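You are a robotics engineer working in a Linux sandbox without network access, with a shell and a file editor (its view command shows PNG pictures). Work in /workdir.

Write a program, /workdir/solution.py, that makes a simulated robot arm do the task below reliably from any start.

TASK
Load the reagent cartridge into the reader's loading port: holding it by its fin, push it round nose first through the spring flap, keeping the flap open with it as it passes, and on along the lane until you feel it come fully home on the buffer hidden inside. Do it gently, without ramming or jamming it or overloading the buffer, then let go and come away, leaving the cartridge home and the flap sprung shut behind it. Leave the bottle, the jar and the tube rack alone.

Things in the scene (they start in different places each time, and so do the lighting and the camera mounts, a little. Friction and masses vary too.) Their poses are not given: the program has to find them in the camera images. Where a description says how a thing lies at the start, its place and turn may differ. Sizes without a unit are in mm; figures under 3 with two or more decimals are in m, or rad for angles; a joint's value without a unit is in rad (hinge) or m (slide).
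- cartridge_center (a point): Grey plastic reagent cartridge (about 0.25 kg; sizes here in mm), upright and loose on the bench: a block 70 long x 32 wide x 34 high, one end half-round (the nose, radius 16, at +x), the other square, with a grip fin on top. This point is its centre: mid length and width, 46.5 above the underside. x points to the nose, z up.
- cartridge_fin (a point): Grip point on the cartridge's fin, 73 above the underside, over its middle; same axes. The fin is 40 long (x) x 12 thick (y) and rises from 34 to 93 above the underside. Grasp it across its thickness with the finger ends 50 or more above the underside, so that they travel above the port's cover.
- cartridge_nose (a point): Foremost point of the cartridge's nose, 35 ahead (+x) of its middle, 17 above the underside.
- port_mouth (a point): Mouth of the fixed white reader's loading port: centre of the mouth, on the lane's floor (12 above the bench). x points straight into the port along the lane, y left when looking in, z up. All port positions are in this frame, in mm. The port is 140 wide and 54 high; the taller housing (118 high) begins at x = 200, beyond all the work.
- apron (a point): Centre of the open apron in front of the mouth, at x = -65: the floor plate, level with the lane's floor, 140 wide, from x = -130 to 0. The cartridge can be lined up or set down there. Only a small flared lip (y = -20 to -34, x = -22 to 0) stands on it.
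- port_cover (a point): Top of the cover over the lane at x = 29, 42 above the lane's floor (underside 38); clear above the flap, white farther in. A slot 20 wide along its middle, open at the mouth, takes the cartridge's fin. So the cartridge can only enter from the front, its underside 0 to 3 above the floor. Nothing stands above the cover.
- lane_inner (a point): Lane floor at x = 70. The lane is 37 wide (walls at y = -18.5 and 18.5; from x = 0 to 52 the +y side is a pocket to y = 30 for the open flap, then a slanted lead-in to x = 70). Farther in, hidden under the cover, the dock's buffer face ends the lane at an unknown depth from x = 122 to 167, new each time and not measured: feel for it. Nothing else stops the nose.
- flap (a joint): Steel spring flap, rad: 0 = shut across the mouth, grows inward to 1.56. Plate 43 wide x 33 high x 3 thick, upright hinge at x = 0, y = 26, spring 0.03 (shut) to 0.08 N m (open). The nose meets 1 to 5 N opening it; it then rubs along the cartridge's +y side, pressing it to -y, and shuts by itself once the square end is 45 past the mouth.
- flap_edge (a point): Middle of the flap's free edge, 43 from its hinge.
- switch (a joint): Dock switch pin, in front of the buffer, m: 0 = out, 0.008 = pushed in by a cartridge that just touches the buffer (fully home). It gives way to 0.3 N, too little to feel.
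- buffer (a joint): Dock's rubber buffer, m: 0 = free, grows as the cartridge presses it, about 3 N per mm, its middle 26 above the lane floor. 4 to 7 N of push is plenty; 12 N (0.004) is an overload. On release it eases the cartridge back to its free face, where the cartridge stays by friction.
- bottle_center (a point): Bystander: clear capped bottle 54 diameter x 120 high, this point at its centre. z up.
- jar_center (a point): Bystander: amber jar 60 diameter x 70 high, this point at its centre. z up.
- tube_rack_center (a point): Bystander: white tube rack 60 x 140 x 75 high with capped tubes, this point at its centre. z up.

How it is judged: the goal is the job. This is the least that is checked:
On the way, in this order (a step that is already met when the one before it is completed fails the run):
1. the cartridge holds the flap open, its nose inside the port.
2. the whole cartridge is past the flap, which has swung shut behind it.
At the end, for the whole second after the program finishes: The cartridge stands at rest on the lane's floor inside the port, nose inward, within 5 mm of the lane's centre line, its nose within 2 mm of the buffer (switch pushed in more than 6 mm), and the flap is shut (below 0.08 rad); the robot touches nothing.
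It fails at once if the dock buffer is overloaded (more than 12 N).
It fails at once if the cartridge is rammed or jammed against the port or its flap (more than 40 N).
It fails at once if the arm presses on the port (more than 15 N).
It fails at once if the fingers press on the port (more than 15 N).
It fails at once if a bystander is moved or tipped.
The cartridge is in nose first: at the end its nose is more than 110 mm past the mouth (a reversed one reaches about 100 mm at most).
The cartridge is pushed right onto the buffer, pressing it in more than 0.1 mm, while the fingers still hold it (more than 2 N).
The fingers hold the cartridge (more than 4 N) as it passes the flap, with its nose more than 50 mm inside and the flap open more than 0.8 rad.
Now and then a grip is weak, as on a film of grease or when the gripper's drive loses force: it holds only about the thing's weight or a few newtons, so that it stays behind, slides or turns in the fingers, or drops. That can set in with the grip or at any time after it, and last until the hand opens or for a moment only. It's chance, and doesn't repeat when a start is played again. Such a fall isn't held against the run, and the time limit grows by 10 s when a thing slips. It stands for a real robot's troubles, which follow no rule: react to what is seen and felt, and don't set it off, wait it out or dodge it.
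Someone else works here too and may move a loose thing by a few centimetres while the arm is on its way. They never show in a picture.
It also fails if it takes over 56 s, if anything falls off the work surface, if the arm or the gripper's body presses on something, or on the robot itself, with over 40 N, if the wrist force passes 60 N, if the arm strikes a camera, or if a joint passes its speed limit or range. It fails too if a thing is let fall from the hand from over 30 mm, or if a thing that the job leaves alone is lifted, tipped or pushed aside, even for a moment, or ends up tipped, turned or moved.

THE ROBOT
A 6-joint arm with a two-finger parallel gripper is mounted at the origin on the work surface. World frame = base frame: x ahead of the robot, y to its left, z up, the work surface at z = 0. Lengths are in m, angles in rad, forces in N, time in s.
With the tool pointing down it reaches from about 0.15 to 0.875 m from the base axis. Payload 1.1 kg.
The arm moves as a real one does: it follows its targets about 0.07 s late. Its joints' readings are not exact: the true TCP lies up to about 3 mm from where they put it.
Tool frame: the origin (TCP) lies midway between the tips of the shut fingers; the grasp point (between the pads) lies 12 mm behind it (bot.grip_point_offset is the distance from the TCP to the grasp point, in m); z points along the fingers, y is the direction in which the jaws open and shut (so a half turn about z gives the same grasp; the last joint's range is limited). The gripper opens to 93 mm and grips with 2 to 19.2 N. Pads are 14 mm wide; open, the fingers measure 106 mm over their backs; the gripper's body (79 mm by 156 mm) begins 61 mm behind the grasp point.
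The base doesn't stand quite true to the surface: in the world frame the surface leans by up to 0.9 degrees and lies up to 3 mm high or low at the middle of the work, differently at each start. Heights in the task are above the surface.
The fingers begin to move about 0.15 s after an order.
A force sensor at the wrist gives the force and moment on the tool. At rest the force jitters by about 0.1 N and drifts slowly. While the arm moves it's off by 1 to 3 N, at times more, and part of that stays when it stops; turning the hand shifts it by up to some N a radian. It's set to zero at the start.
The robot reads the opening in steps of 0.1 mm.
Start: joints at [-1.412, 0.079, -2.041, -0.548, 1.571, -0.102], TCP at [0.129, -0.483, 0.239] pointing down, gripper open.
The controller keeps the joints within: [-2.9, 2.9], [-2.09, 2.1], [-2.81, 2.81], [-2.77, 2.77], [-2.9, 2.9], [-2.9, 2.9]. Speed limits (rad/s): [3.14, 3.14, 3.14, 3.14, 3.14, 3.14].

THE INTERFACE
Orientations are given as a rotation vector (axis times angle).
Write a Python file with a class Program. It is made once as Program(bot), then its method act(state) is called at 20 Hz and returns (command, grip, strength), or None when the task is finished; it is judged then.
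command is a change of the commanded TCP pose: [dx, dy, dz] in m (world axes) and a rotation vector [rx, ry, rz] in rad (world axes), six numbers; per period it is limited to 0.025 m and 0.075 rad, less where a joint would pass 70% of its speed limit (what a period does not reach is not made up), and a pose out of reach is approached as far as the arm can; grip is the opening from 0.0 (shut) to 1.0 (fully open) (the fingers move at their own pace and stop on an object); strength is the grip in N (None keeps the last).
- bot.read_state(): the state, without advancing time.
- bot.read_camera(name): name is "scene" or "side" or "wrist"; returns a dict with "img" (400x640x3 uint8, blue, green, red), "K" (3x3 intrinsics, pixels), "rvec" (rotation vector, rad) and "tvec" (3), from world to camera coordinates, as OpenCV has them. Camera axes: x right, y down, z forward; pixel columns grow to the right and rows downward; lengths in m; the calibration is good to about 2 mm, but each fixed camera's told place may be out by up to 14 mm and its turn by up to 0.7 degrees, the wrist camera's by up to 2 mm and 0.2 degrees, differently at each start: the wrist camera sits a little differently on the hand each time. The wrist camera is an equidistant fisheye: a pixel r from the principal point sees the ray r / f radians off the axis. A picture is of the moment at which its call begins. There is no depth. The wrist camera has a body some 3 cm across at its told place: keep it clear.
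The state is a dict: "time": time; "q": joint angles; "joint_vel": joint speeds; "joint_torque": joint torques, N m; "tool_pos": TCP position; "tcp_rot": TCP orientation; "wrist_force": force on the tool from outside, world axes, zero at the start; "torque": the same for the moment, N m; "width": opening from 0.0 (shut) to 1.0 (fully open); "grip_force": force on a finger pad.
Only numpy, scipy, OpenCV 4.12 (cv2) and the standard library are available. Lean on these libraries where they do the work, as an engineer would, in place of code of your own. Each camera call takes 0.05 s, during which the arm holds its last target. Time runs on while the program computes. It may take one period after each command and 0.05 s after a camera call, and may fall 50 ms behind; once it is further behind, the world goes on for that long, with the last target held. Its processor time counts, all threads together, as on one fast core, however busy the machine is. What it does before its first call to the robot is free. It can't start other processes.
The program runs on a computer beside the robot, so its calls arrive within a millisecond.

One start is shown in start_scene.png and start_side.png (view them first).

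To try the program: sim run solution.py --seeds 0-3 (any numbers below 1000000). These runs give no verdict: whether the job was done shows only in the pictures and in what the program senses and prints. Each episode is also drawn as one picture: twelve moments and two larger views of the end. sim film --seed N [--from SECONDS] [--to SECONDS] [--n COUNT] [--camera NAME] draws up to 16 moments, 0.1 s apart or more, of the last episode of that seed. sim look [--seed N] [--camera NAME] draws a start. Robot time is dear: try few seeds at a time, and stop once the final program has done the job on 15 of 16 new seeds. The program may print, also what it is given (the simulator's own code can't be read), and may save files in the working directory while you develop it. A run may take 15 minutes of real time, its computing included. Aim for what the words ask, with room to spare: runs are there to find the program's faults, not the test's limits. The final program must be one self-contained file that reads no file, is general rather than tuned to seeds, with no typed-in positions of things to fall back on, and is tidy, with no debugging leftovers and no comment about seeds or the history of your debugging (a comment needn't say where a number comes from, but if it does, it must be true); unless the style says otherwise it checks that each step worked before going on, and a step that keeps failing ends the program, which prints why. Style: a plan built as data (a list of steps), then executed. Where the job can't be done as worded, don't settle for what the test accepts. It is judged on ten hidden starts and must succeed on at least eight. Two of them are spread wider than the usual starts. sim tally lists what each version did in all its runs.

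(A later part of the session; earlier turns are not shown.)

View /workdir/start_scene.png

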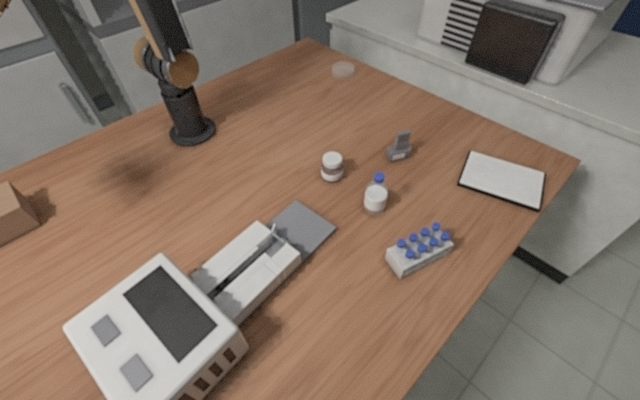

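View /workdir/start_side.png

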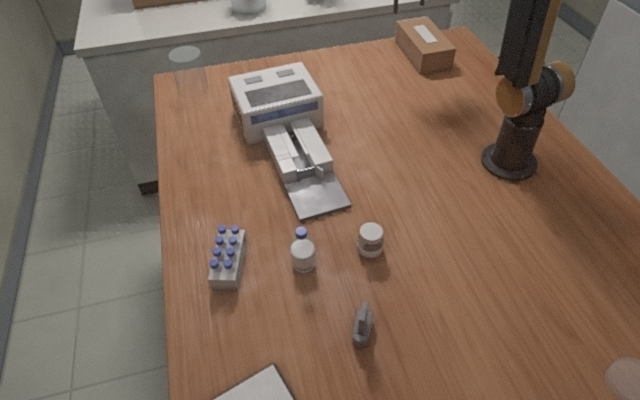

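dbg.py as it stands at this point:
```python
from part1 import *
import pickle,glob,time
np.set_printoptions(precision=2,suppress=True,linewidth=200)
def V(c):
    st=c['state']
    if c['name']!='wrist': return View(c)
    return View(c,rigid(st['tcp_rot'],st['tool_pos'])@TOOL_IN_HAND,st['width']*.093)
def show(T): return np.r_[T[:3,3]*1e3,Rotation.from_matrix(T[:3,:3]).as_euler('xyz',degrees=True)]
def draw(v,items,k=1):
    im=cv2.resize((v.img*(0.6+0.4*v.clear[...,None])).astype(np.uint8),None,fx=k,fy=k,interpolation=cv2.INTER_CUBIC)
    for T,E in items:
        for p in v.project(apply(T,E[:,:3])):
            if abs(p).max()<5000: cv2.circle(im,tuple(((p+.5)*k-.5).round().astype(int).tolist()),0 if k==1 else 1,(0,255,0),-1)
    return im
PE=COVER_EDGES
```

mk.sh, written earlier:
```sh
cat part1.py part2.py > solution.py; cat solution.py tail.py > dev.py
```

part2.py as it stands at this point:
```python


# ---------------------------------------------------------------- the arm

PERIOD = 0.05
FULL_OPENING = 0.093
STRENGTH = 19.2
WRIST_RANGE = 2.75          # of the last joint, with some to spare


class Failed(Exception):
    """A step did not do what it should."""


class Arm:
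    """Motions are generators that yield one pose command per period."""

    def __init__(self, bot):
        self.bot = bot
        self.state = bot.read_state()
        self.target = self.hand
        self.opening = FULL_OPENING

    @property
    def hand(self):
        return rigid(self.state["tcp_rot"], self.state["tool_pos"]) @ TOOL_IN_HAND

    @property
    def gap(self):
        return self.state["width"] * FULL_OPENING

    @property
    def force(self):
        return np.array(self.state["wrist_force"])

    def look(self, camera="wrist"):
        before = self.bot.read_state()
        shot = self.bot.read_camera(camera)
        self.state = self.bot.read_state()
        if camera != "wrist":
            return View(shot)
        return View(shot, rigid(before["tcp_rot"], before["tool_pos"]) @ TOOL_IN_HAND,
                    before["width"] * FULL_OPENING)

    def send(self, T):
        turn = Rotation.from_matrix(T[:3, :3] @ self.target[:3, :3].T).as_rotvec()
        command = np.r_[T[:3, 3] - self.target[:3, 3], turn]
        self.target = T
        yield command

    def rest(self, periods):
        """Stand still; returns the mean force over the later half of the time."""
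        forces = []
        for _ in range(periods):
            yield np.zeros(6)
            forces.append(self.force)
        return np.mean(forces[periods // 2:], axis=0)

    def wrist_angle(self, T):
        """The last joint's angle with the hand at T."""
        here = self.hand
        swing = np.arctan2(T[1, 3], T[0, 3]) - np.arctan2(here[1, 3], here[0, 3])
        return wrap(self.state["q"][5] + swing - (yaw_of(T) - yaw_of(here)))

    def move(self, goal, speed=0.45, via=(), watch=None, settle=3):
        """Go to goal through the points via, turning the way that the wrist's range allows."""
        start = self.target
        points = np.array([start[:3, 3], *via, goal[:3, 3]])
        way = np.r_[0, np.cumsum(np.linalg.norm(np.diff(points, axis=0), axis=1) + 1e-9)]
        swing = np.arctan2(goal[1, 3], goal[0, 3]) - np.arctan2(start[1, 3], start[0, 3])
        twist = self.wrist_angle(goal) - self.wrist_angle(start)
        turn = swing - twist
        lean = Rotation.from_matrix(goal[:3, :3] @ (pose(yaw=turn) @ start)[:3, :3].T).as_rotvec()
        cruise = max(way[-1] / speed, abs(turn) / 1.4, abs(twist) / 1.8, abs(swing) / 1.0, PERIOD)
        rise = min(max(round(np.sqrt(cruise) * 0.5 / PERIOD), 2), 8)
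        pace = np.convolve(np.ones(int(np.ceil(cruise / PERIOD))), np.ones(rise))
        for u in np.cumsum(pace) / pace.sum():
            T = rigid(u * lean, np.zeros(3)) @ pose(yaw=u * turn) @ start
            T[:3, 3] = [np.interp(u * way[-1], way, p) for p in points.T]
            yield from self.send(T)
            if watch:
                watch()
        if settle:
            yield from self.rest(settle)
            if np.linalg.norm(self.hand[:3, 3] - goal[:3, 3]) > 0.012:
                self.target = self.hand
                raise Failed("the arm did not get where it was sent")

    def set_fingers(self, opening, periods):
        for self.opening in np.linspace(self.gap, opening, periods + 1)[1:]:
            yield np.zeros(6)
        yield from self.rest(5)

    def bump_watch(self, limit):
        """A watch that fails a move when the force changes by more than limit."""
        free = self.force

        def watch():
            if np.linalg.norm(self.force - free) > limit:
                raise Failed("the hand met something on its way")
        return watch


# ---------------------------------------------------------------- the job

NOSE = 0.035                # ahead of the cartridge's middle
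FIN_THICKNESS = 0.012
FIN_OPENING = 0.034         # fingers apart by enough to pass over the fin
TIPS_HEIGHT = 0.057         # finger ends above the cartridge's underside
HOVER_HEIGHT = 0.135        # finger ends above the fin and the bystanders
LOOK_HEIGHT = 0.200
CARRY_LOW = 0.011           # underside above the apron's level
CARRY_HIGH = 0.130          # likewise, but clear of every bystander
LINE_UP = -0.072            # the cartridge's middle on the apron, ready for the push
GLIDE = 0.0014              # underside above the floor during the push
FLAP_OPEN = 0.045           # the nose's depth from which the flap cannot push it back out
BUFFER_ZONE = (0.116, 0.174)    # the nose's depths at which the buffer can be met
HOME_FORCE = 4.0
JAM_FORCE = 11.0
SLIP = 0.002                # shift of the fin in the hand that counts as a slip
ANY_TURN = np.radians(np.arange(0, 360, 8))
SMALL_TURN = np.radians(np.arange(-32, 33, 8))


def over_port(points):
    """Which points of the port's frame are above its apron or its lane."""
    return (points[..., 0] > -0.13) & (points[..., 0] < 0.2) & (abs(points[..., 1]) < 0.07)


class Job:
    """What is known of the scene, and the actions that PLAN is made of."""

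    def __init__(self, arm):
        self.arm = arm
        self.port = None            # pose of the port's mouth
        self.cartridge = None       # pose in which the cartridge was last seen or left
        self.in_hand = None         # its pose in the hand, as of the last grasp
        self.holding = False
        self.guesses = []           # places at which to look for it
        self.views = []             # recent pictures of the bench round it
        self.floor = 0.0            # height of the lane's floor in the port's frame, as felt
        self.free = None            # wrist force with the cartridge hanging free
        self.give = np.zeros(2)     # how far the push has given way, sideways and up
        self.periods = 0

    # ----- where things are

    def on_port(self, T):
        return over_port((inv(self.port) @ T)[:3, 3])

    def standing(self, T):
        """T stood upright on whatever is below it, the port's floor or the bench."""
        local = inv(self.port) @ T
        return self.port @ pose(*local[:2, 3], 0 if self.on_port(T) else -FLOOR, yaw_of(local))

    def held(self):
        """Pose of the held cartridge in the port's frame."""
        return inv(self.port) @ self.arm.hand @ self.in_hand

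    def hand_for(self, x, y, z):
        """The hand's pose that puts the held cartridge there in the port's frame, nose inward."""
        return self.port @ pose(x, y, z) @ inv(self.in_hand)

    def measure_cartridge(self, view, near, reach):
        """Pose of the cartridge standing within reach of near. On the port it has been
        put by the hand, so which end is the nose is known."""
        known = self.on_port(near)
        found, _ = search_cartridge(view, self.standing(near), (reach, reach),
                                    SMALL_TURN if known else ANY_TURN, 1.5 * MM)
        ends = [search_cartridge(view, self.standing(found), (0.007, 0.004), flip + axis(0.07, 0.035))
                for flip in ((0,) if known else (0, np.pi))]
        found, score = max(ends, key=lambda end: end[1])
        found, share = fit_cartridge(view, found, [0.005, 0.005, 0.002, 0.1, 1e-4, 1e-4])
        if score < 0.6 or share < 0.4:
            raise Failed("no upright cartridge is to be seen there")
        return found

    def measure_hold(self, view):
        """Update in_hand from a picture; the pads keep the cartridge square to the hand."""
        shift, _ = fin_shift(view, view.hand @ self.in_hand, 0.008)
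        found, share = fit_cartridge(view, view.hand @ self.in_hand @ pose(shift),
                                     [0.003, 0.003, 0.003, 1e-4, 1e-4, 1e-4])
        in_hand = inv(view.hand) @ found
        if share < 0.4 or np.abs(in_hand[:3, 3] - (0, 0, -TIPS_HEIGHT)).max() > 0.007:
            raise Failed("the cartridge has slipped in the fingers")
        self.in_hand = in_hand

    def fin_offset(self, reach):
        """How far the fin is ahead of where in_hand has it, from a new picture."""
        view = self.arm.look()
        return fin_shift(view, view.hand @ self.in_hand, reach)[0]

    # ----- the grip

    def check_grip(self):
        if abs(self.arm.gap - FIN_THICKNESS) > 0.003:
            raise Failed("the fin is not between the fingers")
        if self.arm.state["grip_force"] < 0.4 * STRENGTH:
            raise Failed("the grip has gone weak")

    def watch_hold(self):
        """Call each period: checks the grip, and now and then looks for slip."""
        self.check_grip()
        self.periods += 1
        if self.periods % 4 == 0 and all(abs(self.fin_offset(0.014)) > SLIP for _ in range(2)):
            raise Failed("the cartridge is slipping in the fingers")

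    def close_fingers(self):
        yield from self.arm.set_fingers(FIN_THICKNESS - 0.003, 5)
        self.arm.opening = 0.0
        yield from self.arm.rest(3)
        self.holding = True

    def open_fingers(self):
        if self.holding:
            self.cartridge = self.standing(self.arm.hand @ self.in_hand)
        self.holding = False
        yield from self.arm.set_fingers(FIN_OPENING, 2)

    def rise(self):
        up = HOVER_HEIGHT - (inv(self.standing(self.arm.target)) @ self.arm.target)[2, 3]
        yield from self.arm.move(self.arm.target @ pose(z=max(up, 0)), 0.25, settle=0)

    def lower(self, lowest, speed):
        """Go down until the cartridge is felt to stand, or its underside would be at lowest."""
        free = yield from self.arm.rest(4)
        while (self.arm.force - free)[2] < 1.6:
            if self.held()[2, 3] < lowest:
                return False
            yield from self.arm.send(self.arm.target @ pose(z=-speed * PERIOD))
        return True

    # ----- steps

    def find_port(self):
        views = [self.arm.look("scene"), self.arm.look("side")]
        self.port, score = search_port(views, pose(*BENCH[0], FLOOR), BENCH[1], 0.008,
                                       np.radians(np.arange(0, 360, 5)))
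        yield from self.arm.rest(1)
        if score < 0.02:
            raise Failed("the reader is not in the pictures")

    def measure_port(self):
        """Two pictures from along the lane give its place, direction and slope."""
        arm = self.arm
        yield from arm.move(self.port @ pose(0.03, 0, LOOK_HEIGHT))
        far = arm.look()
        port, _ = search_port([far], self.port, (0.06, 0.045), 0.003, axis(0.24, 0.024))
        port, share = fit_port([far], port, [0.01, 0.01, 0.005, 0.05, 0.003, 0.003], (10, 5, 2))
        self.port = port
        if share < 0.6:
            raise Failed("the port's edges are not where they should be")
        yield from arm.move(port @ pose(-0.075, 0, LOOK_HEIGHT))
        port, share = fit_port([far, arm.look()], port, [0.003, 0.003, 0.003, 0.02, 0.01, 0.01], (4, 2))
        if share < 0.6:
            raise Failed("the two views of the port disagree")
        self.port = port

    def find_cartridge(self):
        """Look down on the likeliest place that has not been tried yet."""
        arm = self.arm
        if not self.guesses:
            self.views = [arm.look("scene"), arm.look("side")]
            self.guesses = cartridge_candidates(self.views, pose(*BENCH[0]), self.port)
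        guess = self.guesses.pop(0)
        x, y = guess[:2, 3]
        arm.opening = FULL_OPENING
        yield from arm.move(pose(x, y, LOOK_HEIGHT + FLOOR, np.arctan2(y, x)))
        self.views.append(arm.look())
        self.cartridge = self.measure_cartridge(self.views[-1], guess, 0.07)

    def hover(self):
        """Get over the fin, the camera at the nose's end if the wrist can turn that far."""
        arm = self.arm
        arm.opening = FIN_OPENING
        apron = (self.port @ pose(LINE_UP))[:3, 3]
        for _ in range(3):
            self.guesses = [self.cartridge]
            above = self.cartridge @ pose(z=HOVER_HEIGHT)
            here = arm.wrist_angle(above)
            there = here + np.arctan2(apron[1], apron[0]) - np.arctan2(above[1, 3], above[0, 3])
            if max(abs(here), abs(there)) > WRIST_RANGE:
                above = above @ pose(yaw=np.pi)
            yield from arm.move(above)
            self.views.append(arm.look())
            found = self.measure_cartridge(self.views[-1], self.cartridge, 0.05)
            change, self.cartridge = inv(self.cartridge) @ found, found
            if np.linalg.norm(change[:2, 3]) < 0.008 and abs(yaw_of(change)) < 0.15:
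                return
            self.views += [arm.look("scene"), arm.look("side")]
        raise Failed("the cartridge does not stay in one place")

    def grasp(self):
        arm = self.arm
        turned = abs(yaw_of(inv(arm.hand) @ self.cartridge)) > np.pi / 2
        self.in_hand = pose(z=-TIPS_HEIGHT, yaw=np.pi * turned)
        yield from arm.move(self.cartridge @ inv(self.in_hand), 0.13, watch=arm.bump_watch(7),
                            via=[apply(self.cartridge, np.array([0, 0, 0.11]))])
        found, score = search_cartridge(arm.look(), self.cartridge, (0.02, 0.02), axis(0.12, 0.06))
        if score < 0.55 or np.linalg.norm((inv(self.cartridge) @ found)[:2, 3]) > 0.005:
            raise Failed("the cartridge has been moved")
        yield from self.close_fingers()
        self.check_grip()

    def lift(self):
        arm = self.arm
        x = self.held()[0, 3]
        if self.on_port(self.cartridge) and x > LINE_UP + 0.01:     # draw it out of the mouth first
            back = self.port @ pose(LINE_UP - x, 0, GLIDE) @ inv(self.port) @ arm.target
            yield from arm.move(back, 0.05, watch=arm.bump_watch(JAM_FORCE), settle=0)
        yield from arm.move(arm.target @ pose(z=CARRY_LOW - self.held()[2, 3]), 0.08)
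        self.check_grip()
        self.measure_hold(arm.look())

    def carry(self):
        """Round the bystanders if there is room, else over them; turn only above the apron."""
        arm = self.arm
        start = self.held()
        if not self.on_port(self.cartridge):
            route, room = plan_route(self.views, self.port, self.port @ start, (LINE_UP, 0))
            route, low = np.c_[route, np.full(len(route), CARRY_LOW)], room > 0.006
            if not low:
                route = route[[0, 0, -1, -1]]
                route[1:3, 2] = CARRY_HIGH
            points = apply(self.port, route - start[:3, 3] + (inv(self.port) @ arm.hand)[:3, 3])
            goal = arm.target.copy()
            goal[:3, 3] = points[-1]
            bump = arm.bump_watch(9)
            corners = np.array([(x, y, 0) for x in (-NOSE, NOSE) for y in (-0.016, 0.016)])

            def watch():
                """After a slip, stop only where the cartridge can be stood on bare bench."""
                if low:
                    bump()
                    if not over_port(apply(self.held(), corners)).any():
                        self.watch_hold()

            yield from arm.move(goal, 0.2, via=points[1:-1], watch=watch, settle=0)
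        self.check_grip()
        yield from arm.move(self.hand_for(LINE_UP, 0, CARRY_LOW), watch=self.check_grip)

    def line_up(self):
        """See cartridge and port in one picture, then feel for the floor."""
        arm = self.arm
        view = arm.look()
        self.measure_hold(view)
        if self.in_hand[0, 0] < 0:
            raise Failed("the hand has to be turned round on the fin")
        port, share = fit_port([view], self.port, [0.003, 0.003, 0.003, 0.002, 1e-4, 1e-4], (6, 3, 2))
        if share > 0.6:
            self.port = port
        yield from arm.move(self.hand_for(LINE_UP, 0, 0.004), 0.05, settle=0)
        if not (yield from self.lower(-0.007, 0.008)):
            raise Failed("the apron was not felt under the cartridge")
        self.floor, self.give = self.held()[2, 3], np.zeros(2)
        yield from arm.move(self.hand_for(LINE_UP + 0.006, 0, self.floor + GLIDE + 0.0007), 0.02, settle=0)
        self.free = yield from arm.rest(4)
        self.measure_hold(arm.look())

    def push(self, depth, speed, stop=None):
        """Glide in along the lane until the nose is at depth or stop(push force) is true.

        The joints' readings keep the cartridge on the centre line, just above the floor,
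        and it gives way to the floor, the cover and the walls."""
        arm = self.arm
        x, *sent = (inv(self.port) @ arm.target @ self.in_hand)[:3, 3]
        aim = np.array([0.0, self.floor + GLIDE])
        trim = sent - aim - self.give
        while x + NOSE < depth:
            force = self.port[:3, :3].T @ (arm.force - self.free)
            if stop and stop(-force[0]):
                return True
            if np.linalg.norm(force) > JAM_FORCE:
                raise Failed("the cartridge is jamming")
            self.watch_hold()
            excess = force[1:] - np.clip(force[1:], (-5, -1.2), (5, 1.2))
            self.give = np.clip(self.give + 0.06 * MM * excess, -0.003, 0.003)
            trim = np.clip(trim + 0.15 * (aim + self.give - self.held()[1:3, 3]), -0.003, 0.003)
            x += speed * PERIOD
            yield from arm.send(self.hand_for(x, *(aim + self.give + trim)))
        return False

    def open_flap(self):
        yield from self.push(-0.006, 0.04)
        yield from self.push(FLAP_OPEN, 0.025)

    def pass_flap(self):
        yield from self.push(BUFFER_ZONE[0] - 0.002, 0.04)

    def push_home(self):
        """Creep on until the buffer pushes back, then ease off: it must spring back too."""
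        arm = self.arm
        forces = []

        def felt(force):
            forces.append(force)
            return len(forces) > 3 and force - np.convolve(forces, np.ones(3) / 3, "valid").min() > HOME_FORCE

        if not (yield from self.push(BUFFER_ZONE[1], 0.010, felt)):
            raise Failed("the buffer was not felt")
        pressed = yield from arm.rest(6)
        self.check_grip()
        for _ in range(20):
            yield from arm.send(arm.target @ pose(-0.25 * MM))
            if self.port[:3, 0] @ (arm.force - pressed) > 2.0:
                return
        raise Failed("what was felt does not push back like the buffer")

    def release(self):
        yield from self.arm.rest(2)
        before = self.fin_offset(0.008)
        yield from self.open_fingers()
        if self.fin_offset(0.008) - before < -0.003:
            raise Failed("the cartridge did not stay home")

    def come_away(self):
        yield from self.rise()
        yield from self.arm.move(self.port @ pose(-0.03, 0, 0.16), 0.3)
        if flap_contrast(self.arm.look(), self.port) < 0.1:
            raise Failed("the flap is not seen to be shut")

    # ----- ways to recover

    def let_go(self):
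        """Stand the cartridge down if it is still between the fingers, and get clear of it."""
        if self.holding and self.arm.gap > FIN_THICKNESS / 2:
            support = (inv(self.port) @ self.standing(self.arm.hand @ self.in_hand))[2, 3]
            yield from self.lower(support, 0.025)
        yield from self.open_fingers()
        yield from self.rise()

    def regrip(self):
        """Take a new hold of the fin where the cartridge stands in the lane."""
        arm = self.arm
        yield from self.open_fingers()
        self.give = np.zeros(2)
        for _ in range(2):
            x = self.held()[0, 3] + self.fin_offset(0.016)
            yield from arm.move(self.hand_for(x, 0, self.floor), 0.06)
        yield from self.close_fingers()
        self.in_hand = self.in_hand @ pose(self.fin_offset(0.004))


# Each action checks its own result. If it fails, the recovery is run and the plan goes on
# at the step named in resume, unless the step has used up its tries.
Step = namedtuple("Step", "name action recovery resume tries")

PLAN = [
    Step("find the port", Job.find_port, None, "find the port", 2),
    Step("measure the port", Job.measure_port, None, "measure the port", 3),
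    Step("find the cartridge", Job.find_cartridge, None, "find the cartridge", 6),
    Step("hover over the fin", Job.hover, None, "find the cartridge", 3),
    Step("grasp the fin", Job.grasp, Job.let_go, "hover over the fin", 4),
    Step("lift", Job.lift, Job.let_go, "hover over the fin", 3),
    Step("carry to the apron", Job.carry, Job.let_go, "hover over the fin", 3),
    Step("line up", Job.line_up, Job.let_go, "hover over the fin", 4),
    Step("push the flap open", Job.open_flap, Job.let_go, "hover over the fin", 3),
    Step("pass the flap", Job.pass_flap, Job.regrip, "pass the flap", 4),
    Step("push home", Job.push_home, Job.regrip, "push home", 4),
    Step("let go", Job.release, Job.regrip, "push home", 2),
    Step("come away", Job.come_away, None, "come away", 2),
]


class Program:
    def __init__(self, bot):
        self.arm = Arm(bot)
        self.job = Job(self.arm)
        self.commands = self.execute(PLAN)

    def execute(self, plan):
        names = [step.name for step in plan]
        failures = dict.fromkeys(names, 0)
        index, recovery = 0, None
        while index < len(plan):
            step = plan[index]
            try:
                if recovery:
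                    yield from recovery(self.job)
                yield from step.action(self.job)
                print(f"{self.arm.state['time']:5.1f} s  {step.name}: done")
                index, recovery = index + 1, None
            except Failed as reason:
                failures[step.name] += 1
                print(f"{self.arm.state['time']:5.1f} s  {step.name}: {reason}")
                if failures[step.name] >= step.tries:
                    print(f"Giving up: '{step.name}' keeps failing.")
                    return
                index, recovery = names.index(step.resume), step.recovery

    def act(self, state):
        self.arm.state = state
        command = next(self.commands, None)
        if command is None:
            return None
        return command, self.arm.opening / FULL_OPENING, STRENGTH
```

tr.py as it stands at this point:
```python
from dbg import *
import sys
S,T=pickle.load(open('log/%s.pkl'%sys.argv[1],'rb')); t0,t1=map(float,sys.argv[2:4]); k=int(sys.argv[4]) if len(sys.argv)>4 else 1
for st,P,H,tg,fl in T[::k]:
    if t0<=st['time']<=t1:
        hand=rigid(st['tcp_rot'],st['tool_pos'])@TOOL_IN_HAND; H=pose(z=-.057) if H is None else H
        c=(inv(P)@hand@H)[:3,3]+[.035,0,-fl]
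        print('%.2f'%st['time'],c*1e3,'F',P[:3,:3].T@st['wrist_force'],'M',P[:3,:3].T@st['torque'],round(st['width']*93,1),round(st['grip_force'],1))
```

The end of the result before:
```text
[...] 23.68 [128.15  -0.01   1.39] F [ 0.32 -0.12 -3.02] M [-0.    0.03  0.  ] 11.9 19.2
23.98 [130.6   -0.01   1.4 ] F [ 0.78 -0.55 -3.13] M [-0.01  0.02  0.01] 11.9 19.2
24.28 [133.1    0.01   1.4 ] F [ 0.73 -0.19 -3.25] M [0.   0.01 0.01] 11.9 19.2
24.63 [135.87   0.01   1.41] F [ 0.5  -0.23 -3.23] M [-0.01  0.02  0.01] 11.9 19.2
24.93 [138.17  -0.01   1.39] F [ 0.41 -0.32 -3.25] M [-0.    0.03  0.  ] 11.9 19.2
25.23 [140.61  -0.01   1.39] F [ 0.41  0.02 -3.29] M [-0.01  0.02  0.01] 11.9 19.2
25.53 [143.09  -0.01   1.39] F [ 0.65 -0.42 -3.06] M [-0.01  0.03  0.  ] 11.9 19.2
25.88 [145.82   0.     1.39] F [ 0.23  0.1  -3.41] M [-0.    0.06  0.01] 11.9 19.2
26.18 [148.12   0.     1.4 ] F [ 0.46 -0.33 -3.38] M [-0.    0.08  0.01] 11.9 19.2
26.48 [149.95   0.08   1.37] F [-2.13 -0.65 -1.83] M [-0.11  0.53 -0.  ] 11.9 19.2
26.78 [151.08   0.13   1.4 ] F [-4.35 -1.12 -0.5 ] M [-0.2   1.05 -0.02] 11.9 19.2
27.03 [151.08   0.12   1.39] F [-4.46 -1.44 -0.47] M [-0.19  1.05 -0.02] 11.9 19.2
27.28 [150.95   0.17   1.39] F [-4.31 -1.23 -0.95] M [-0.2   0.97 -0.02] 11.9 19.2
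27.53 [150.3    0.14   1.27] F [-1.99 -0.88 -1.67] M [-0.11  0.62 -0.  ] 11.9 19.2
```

```bash
cd /workdir; sed -i 's/(arm.force - pressed) > 2.0/(arm.force - pressed) > 1.5/' part2.py; sh mk.sh; sim run dev.py --seeds 3-10 > o1.txt; grep -v -E 'search_|fit_|: done|drawn|printed' o1.txt
```

```text
seed 3: ran (40.12 s, 1.12 s of it while the program computed)
  peaks (forces smoothed over 0.04 s; joint_speed as a share of its limit): {'wrist_N': 13.5, 'joint_speed': 0.49}; upsets: ['cartridge was moved 25 mm at 3.3 s']
          fin -7.6 0.45
      9.0 s  lift: the cartridge has slipped in the fingers
          route room 16.0 45
          fin -14.0 0.67
          fin -14.0 0.68
     20.2 s  push the flap open: the cartridge is slipping in the fingers
          flap 0.78
    LOG log/007.pkl
seed 4: ran (35.53 s, 1.13 s of it while the program computed)
  peaks (forces smoothed over 0.04 s; joint_speed as a share of its limit): {'wrist_N': 5.76, 'joint_speed': 0.5}
          route room 20.0 35
     14.6 s  line up: the cartridge has slipped in the fingers
          fin 1.2 0.58
          fin 1.2 0.55
          fin 1.2 0.56
          fin -0.8 0.59
          fin 1.2 0.54
          fin 1.2 0.57
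          fin 1.2 0.58
          flap 0.74
    LOG log/005.pkl
seed 5: ran (26.7 s, 0.65 s of it while the program computed)
  peaks (forces smoothed over 0.04 s; joint_speed as a share of its limit): {'wrist_N': 5.37, 'joint_speed': 0.44}
          route room 12.0 54
          fin -1.2 0.59
          flap 0.76
    LOG log/004.pkl
seed 6: ran (32.04 s, 0.84 s of it while the program computed)
  peaks (forces smoothed over 0.04 s; joint_speed as a share of its limit): {'wrist_N': 6.2, 'joint_speed': 0.45}
          route room 8.0 36
          fin 4.0 0.79
          fin -2.4 0.55
          flap 0.84
    LOG log/006.pkl
seed 7: ran (30.42 s, 0.62 s of it while the program computed)
  peaks (forces smoothed over 0.04 s; joint_speed as a share of its limit): {'wrist_N': 5.34, 'joint_speed': 0.45}
          route room 12.0 40
          fin -7.2 0.57
          fin -9.6 0.58
     21.7 s  push home: the cartridge is slipping in the fingers
          fin 2.0 0.7
          fin 0.0 0.59
          fin -8.8 0.59
          fin 0.4 0.57
          fin 0.4 0.58
          fin 0.0 0.55
          fin 0.4 0.54
          fin 0.0 0.55
          flap 0.64
    LOG log/008.pkl
seed 8: ran (32.48 s, 0.63 s of it while the program computed)
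  peaks (forces smoothed over 0.04 s; joint_speed as a share of its limit): {'wrist_N': 6.54, 'joint_speed': 0.45}; upsets: ['cartridge was moved 16 mm at 5.7 s']
          route room 8.0 37
          flap 1.12
    LOG log/011.pkl
seed 9: ran (31.23 s, 0.43 s of it while the program computed)
  peaks (forces smoothed over 0.04 s; joint_speed as a share of its limit): {'wrist_N': 3.9, 'joint_speed': 0.44}; upsets: ['cartridge was moved 22 mm at 5.4 s']
          fin -1.6 0.83
          route room 8.0 24
          fin -13.6 0.64
          fin -5.6 0.62
          fin -6.0 0.64
     15.8 s  push the flap open: the cartridge is slipping in the fingers
          fin -2.0 0.85
     21.1 s  lift: the cartridge has slipped in the fingers
     25.5 s  lift: the cartridge has slipped in the fingers
          fin 8.0 0.46
     29.9 s  lift: the cartridge has slipped in the fingers
    Giving up: 'lift' keeps failing.
    LOG log/009.pkl
seed 10: ran (37.33 s, 0.53 s of it while the program computed)
  peaks (forces smoothed over 0.04 s; joint_speed as a share of its limit): {'wrist_N': 5.18, 'joint_speed': 0.44}
          route room 16.0 127
          fin 1.6 0.95
          fin 2.0 0.94
          fin 2.4 0.91
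          fin 2.4 0.9
     13.0 s  carry to the apron: the cartridge is slipping in the fingers
          fin -1.6 0.95
          route room 16.0 42
          fin 0.0 0.6
          flap 0.7
    LOG log/010.pkl
8 run
```

```bash
cd /workdir; grep -A45 '^seed 3: ran' o1.txt | cut -c1-120 | head -48;  grep -A62 '^seed 9: ran' o1.txt | tail -42| cut -c1-120; cat > t6.py <<'E'
from dbg import *
import sys
ims=[]
for a in sys.argv[1:]:
    n,t=a.split(':'); S,T=pickle.load(open('log/%s.pkl'%n,'rb')); c=min([c for c in S if c['name']=='wrist'],key=lambda c:abs(c['state']['time']-float(t))); v=V(c)
    im=cv2.resize(v.img,None,fx=3,fy=3,interpolation=cv2.INTER_CUBIC)
    if c['in_hand'] is not None:
        C=v.hand@c['in_hand']; E=cartridge_edges_seen(CARTRIDGE_EDGES,apply(inv(C),v.eye))
        for p in v.project(apply(C,E[::2,:3])): cv2.circle(im,tuple(((p+.5)*3-.5).round().astype(int).tolist()),1,(0,255,0),-1)
    im=im[420:1100,800:1120].copy(); cv2.putText(im,'%s %.2f'%(n,c['state']['time']),(5,20),0,.7,(0,255,255),2); ims.append(im)
while len(ims)%6: ims.append(ims[0]*0)
cv2.imwrite('m.png',np.vstack([np.hstack(ims[i:i+6]) for i in range(0,len(ims),6)]))
E
python3 t6.py 007:8.1 007:9 007:20.1 005:14.6 008:21.6 006:14 009:15.7 009:21.1 009:25.5 009:29.9 010:10 010:12.9
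```

View /workdir/m.png

```text
seed 3: ran (40.12 s, 1.12 s of it while the program computed)
  peaks (forces smoothed over 0.04 s; joint_speed as a share of its limit): {'wrist_N': 13.5, 'joint_speed': 0.49}; upse
  printed:
          search_port [592.0, -152.0, 12.0, 0.0, 0.0, -85.0] 0.22
      0.3 s  find the port: done
          search_port [592.0, -152.0, 12.0, 0.0, 0.0, -85.0] 0.19
          fit_port [590.1, -152.2, 11.5, 0.1, 0.0, -85.6] 1.0
          fit_port [590.3, -152.1, 11.3, 0.6, 0.0, -85.6] 1.0
      2.8 s  measure the port: done
          search_cartridge [416.5, 105.0, -2.3, 0.4, -0.4, -40.0] 0.78
          search_cartridge [417.2, 105.8, -2.3, 0.5, -0.4, -42.0] 0.82
          search_cartridge [417.2, 105.8, -2.3, -0.4, 0.4, 140.0] 0.7
          fit_cartridge [416.7, 105.2, -3.6, 0.5, -0.4, -42.0] 0.87
      4.8 s  find the cartridge: done
          search_cartridge [416.7, 105.2, -2.3, 0.5, -0.4, -42.0] 0.82
          search_cartridge [415.3, 105.2, -2.3, 0.5, -0.4, -42.0] 0.83
          search_cartridge [415.3, 105.2, -2.3, -0.5, 0.4, 138.0] 0.69
          fit_cartridge [415.0, 106.2, -5.7, 0.5, -0.4, -41.4] 0.79
      6.2 s  hover over the fin: done
          search_cartridge [414.3, 105.4, -5.7, 0.5, -0.4, -41.4] 0.84
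      8.2 s  grasp the fin: done
          fin -7.6 0.45
          fit_cartridge [410.4, 109.9, 22.4, 0.5, -0.6, -41.4] 0.1
      9.0 s  lift: the cartridge has slipped in the fingers
          search_cartridge [413.3, 103.2, -2.3, 0.5, -0.4, -41.4] 0.84
          search_cartridge [413.3, 103.2, -2.3, 0.5, -0.4, -41.4] 0.83
          search_cartridge [413.3, 103.2, -2.3, -0.5, 0.4, 138.6] 0.7
          fit_cartridge [412.9, 103.9, -5.3, 0.5, -0.4, -40.8] 0.72
     10.3 s  hover over the fin: done
          search_cartridge [412.2, 104.6, -5.3, 0.5, -0.4, -40.8] 0.84
     12.2 s  grasp the fin: done
          fit_cartridge [411.1, 102.0, 21.4, 0.5, -0.6, -40.8] 0.89
     13.1 s  lift: done
          route room 16.0 45
     15.9 s  carry to the apron: done
          fit_cartridge [584.4, -79.6, 22.1, 0.6, -0.1, -85.5] 0.5
          fit_port [590.2, -152.2, 11.1, 0.6, 0.0, -85.7] 1.0
          fit_cartridge [584.9, -87.8, 11.5, 0.5, -0.1, -85.7] 0.79
     18.4 s  line up: done
          fin -14.0 0.67
          fin -14.0 0.68
     20.2 s  push the flap open: the cartridge is slipping in the fingers
          search_cartridge [588.6, -113.2, 11.2, 0.6, 0.0, -85.7] 0.74
          search_cartridge [588.6, -114.2, 11.2, 0.6, 0.0, -85.7] 0.76
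          fit_cartridge [588.1, -113.1, 7.9, 0.6, 0.0, -86.3] 0.79
          search_cartridge [588.1, -113.1, 11.2, 0.6, 0.0, -86.3] 0.78
          fit_cartridge [460.7, 171.0, -1.6, -0.1, -0.1, -81.6] 0.82
      7.3 s  hover over the fin: done
          search_cartridge [460.7, 171.0, -1.6, -0.1, -0.1, -81.6] 0.85
      9.1 s  grasp the fin: done
          fin -1.6 0.83
          fit_cartridge [457.9, 170.8, 24.4, -0.1, -0.3, -81.6] 0.94
      9.9 s  lift: done
          route room 8.0 24
     11.4 s  carry to the apron: done
          fit_cartridge [544.7, 63.2, 21.3, -0.2, -0.3, -78.4] 0.75
          fit_port [559.4, -7.6, 13.3, -0.1, -0.1, -78.3] 1.0
          fit_cartridge [545.8, 57.1, 11.2, -0.2, -0.3, -78.4] 0.45
     14.0 s  line up: done
          fin -13.6 0.64
          fin -5.6 0.62
          fin -6.0 0.64
     15.8 s  push the flap open: the cartridge is slipping in the fingers
          search_cartridge [550.9, 31.2, 13.3, -0.1, -0.1, -78.3] 0.66
          search_cartridge [551.3, 29.3, 13.3, -0.1, -0.1, -78.3] 0.67
          fit_cartridge [551.5, 30.3, 11.2, -0.1, -0.1, -79.5] 0.65
          search_cartridge [551.8, 28.8, 13.3, -0.1, -0.1, -79.5] 0.68
          search_cartridge [551.8, 28.8, 13.3, -0.1, -0.1, -79.5] 0.69
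          fit_cartridge [551.6, 30.1, 10.0, -0.1, -0.1, -80.0] 0.72
     17.6 s  hover over the fin: done
          search_cartridge [551.2, 32.0, 10.0, -0.1, -0.1, -80.0] 0.7
     19.5 s  grasp the fin: done
          fin -2.0 0.85
          fit_cartridge [543.9, 64.5, 24.5, -0.1, -0.3, -80.0] 0.15
     21.1 s  lift: the cartridge has slipped in the fingers
          search_cartridge [542.1, 62.5, 13.2, -0.1, -0.1, -80.0] 0.68
          search_cartridge [542.9, 63.6, 13.2, -0.1, -0.1, -80.0] 0.69
          fit_cartridge [542.7, 63.6, 10.5, -0.1, -0.1, -80.6] 0.74
     23.1 s  hover over the fin: done
          search_cartridge [542.4, 65.6, 10.5, -0.1, -0.1, -80.6] 0.73
     24.9 s  grasp the fin: done
          fit_cartridge [542.2, 64.1, 23.9, -0.2, -0.3, -80.6] 0.32
     25.5 s  lift: the cartridge has slipped in the fingers
          search_cartridge [541.7, 62.7, 13.2, -0.1, -0.1, -80.6] 0.67
          search_cartridge [541.7, 62.7, 13.2, -0.1, -0.1, -80.6] 0.67
          fit_cartridge [541.0, 63.6, 10.1, -0.1, -0.1, -81.5] 0.64
     27.5 s  hover over the fin: done
          search_cartridge [540.7, 65.6, 10.1, -0.1, -0.1, -81.5] 0.74
```

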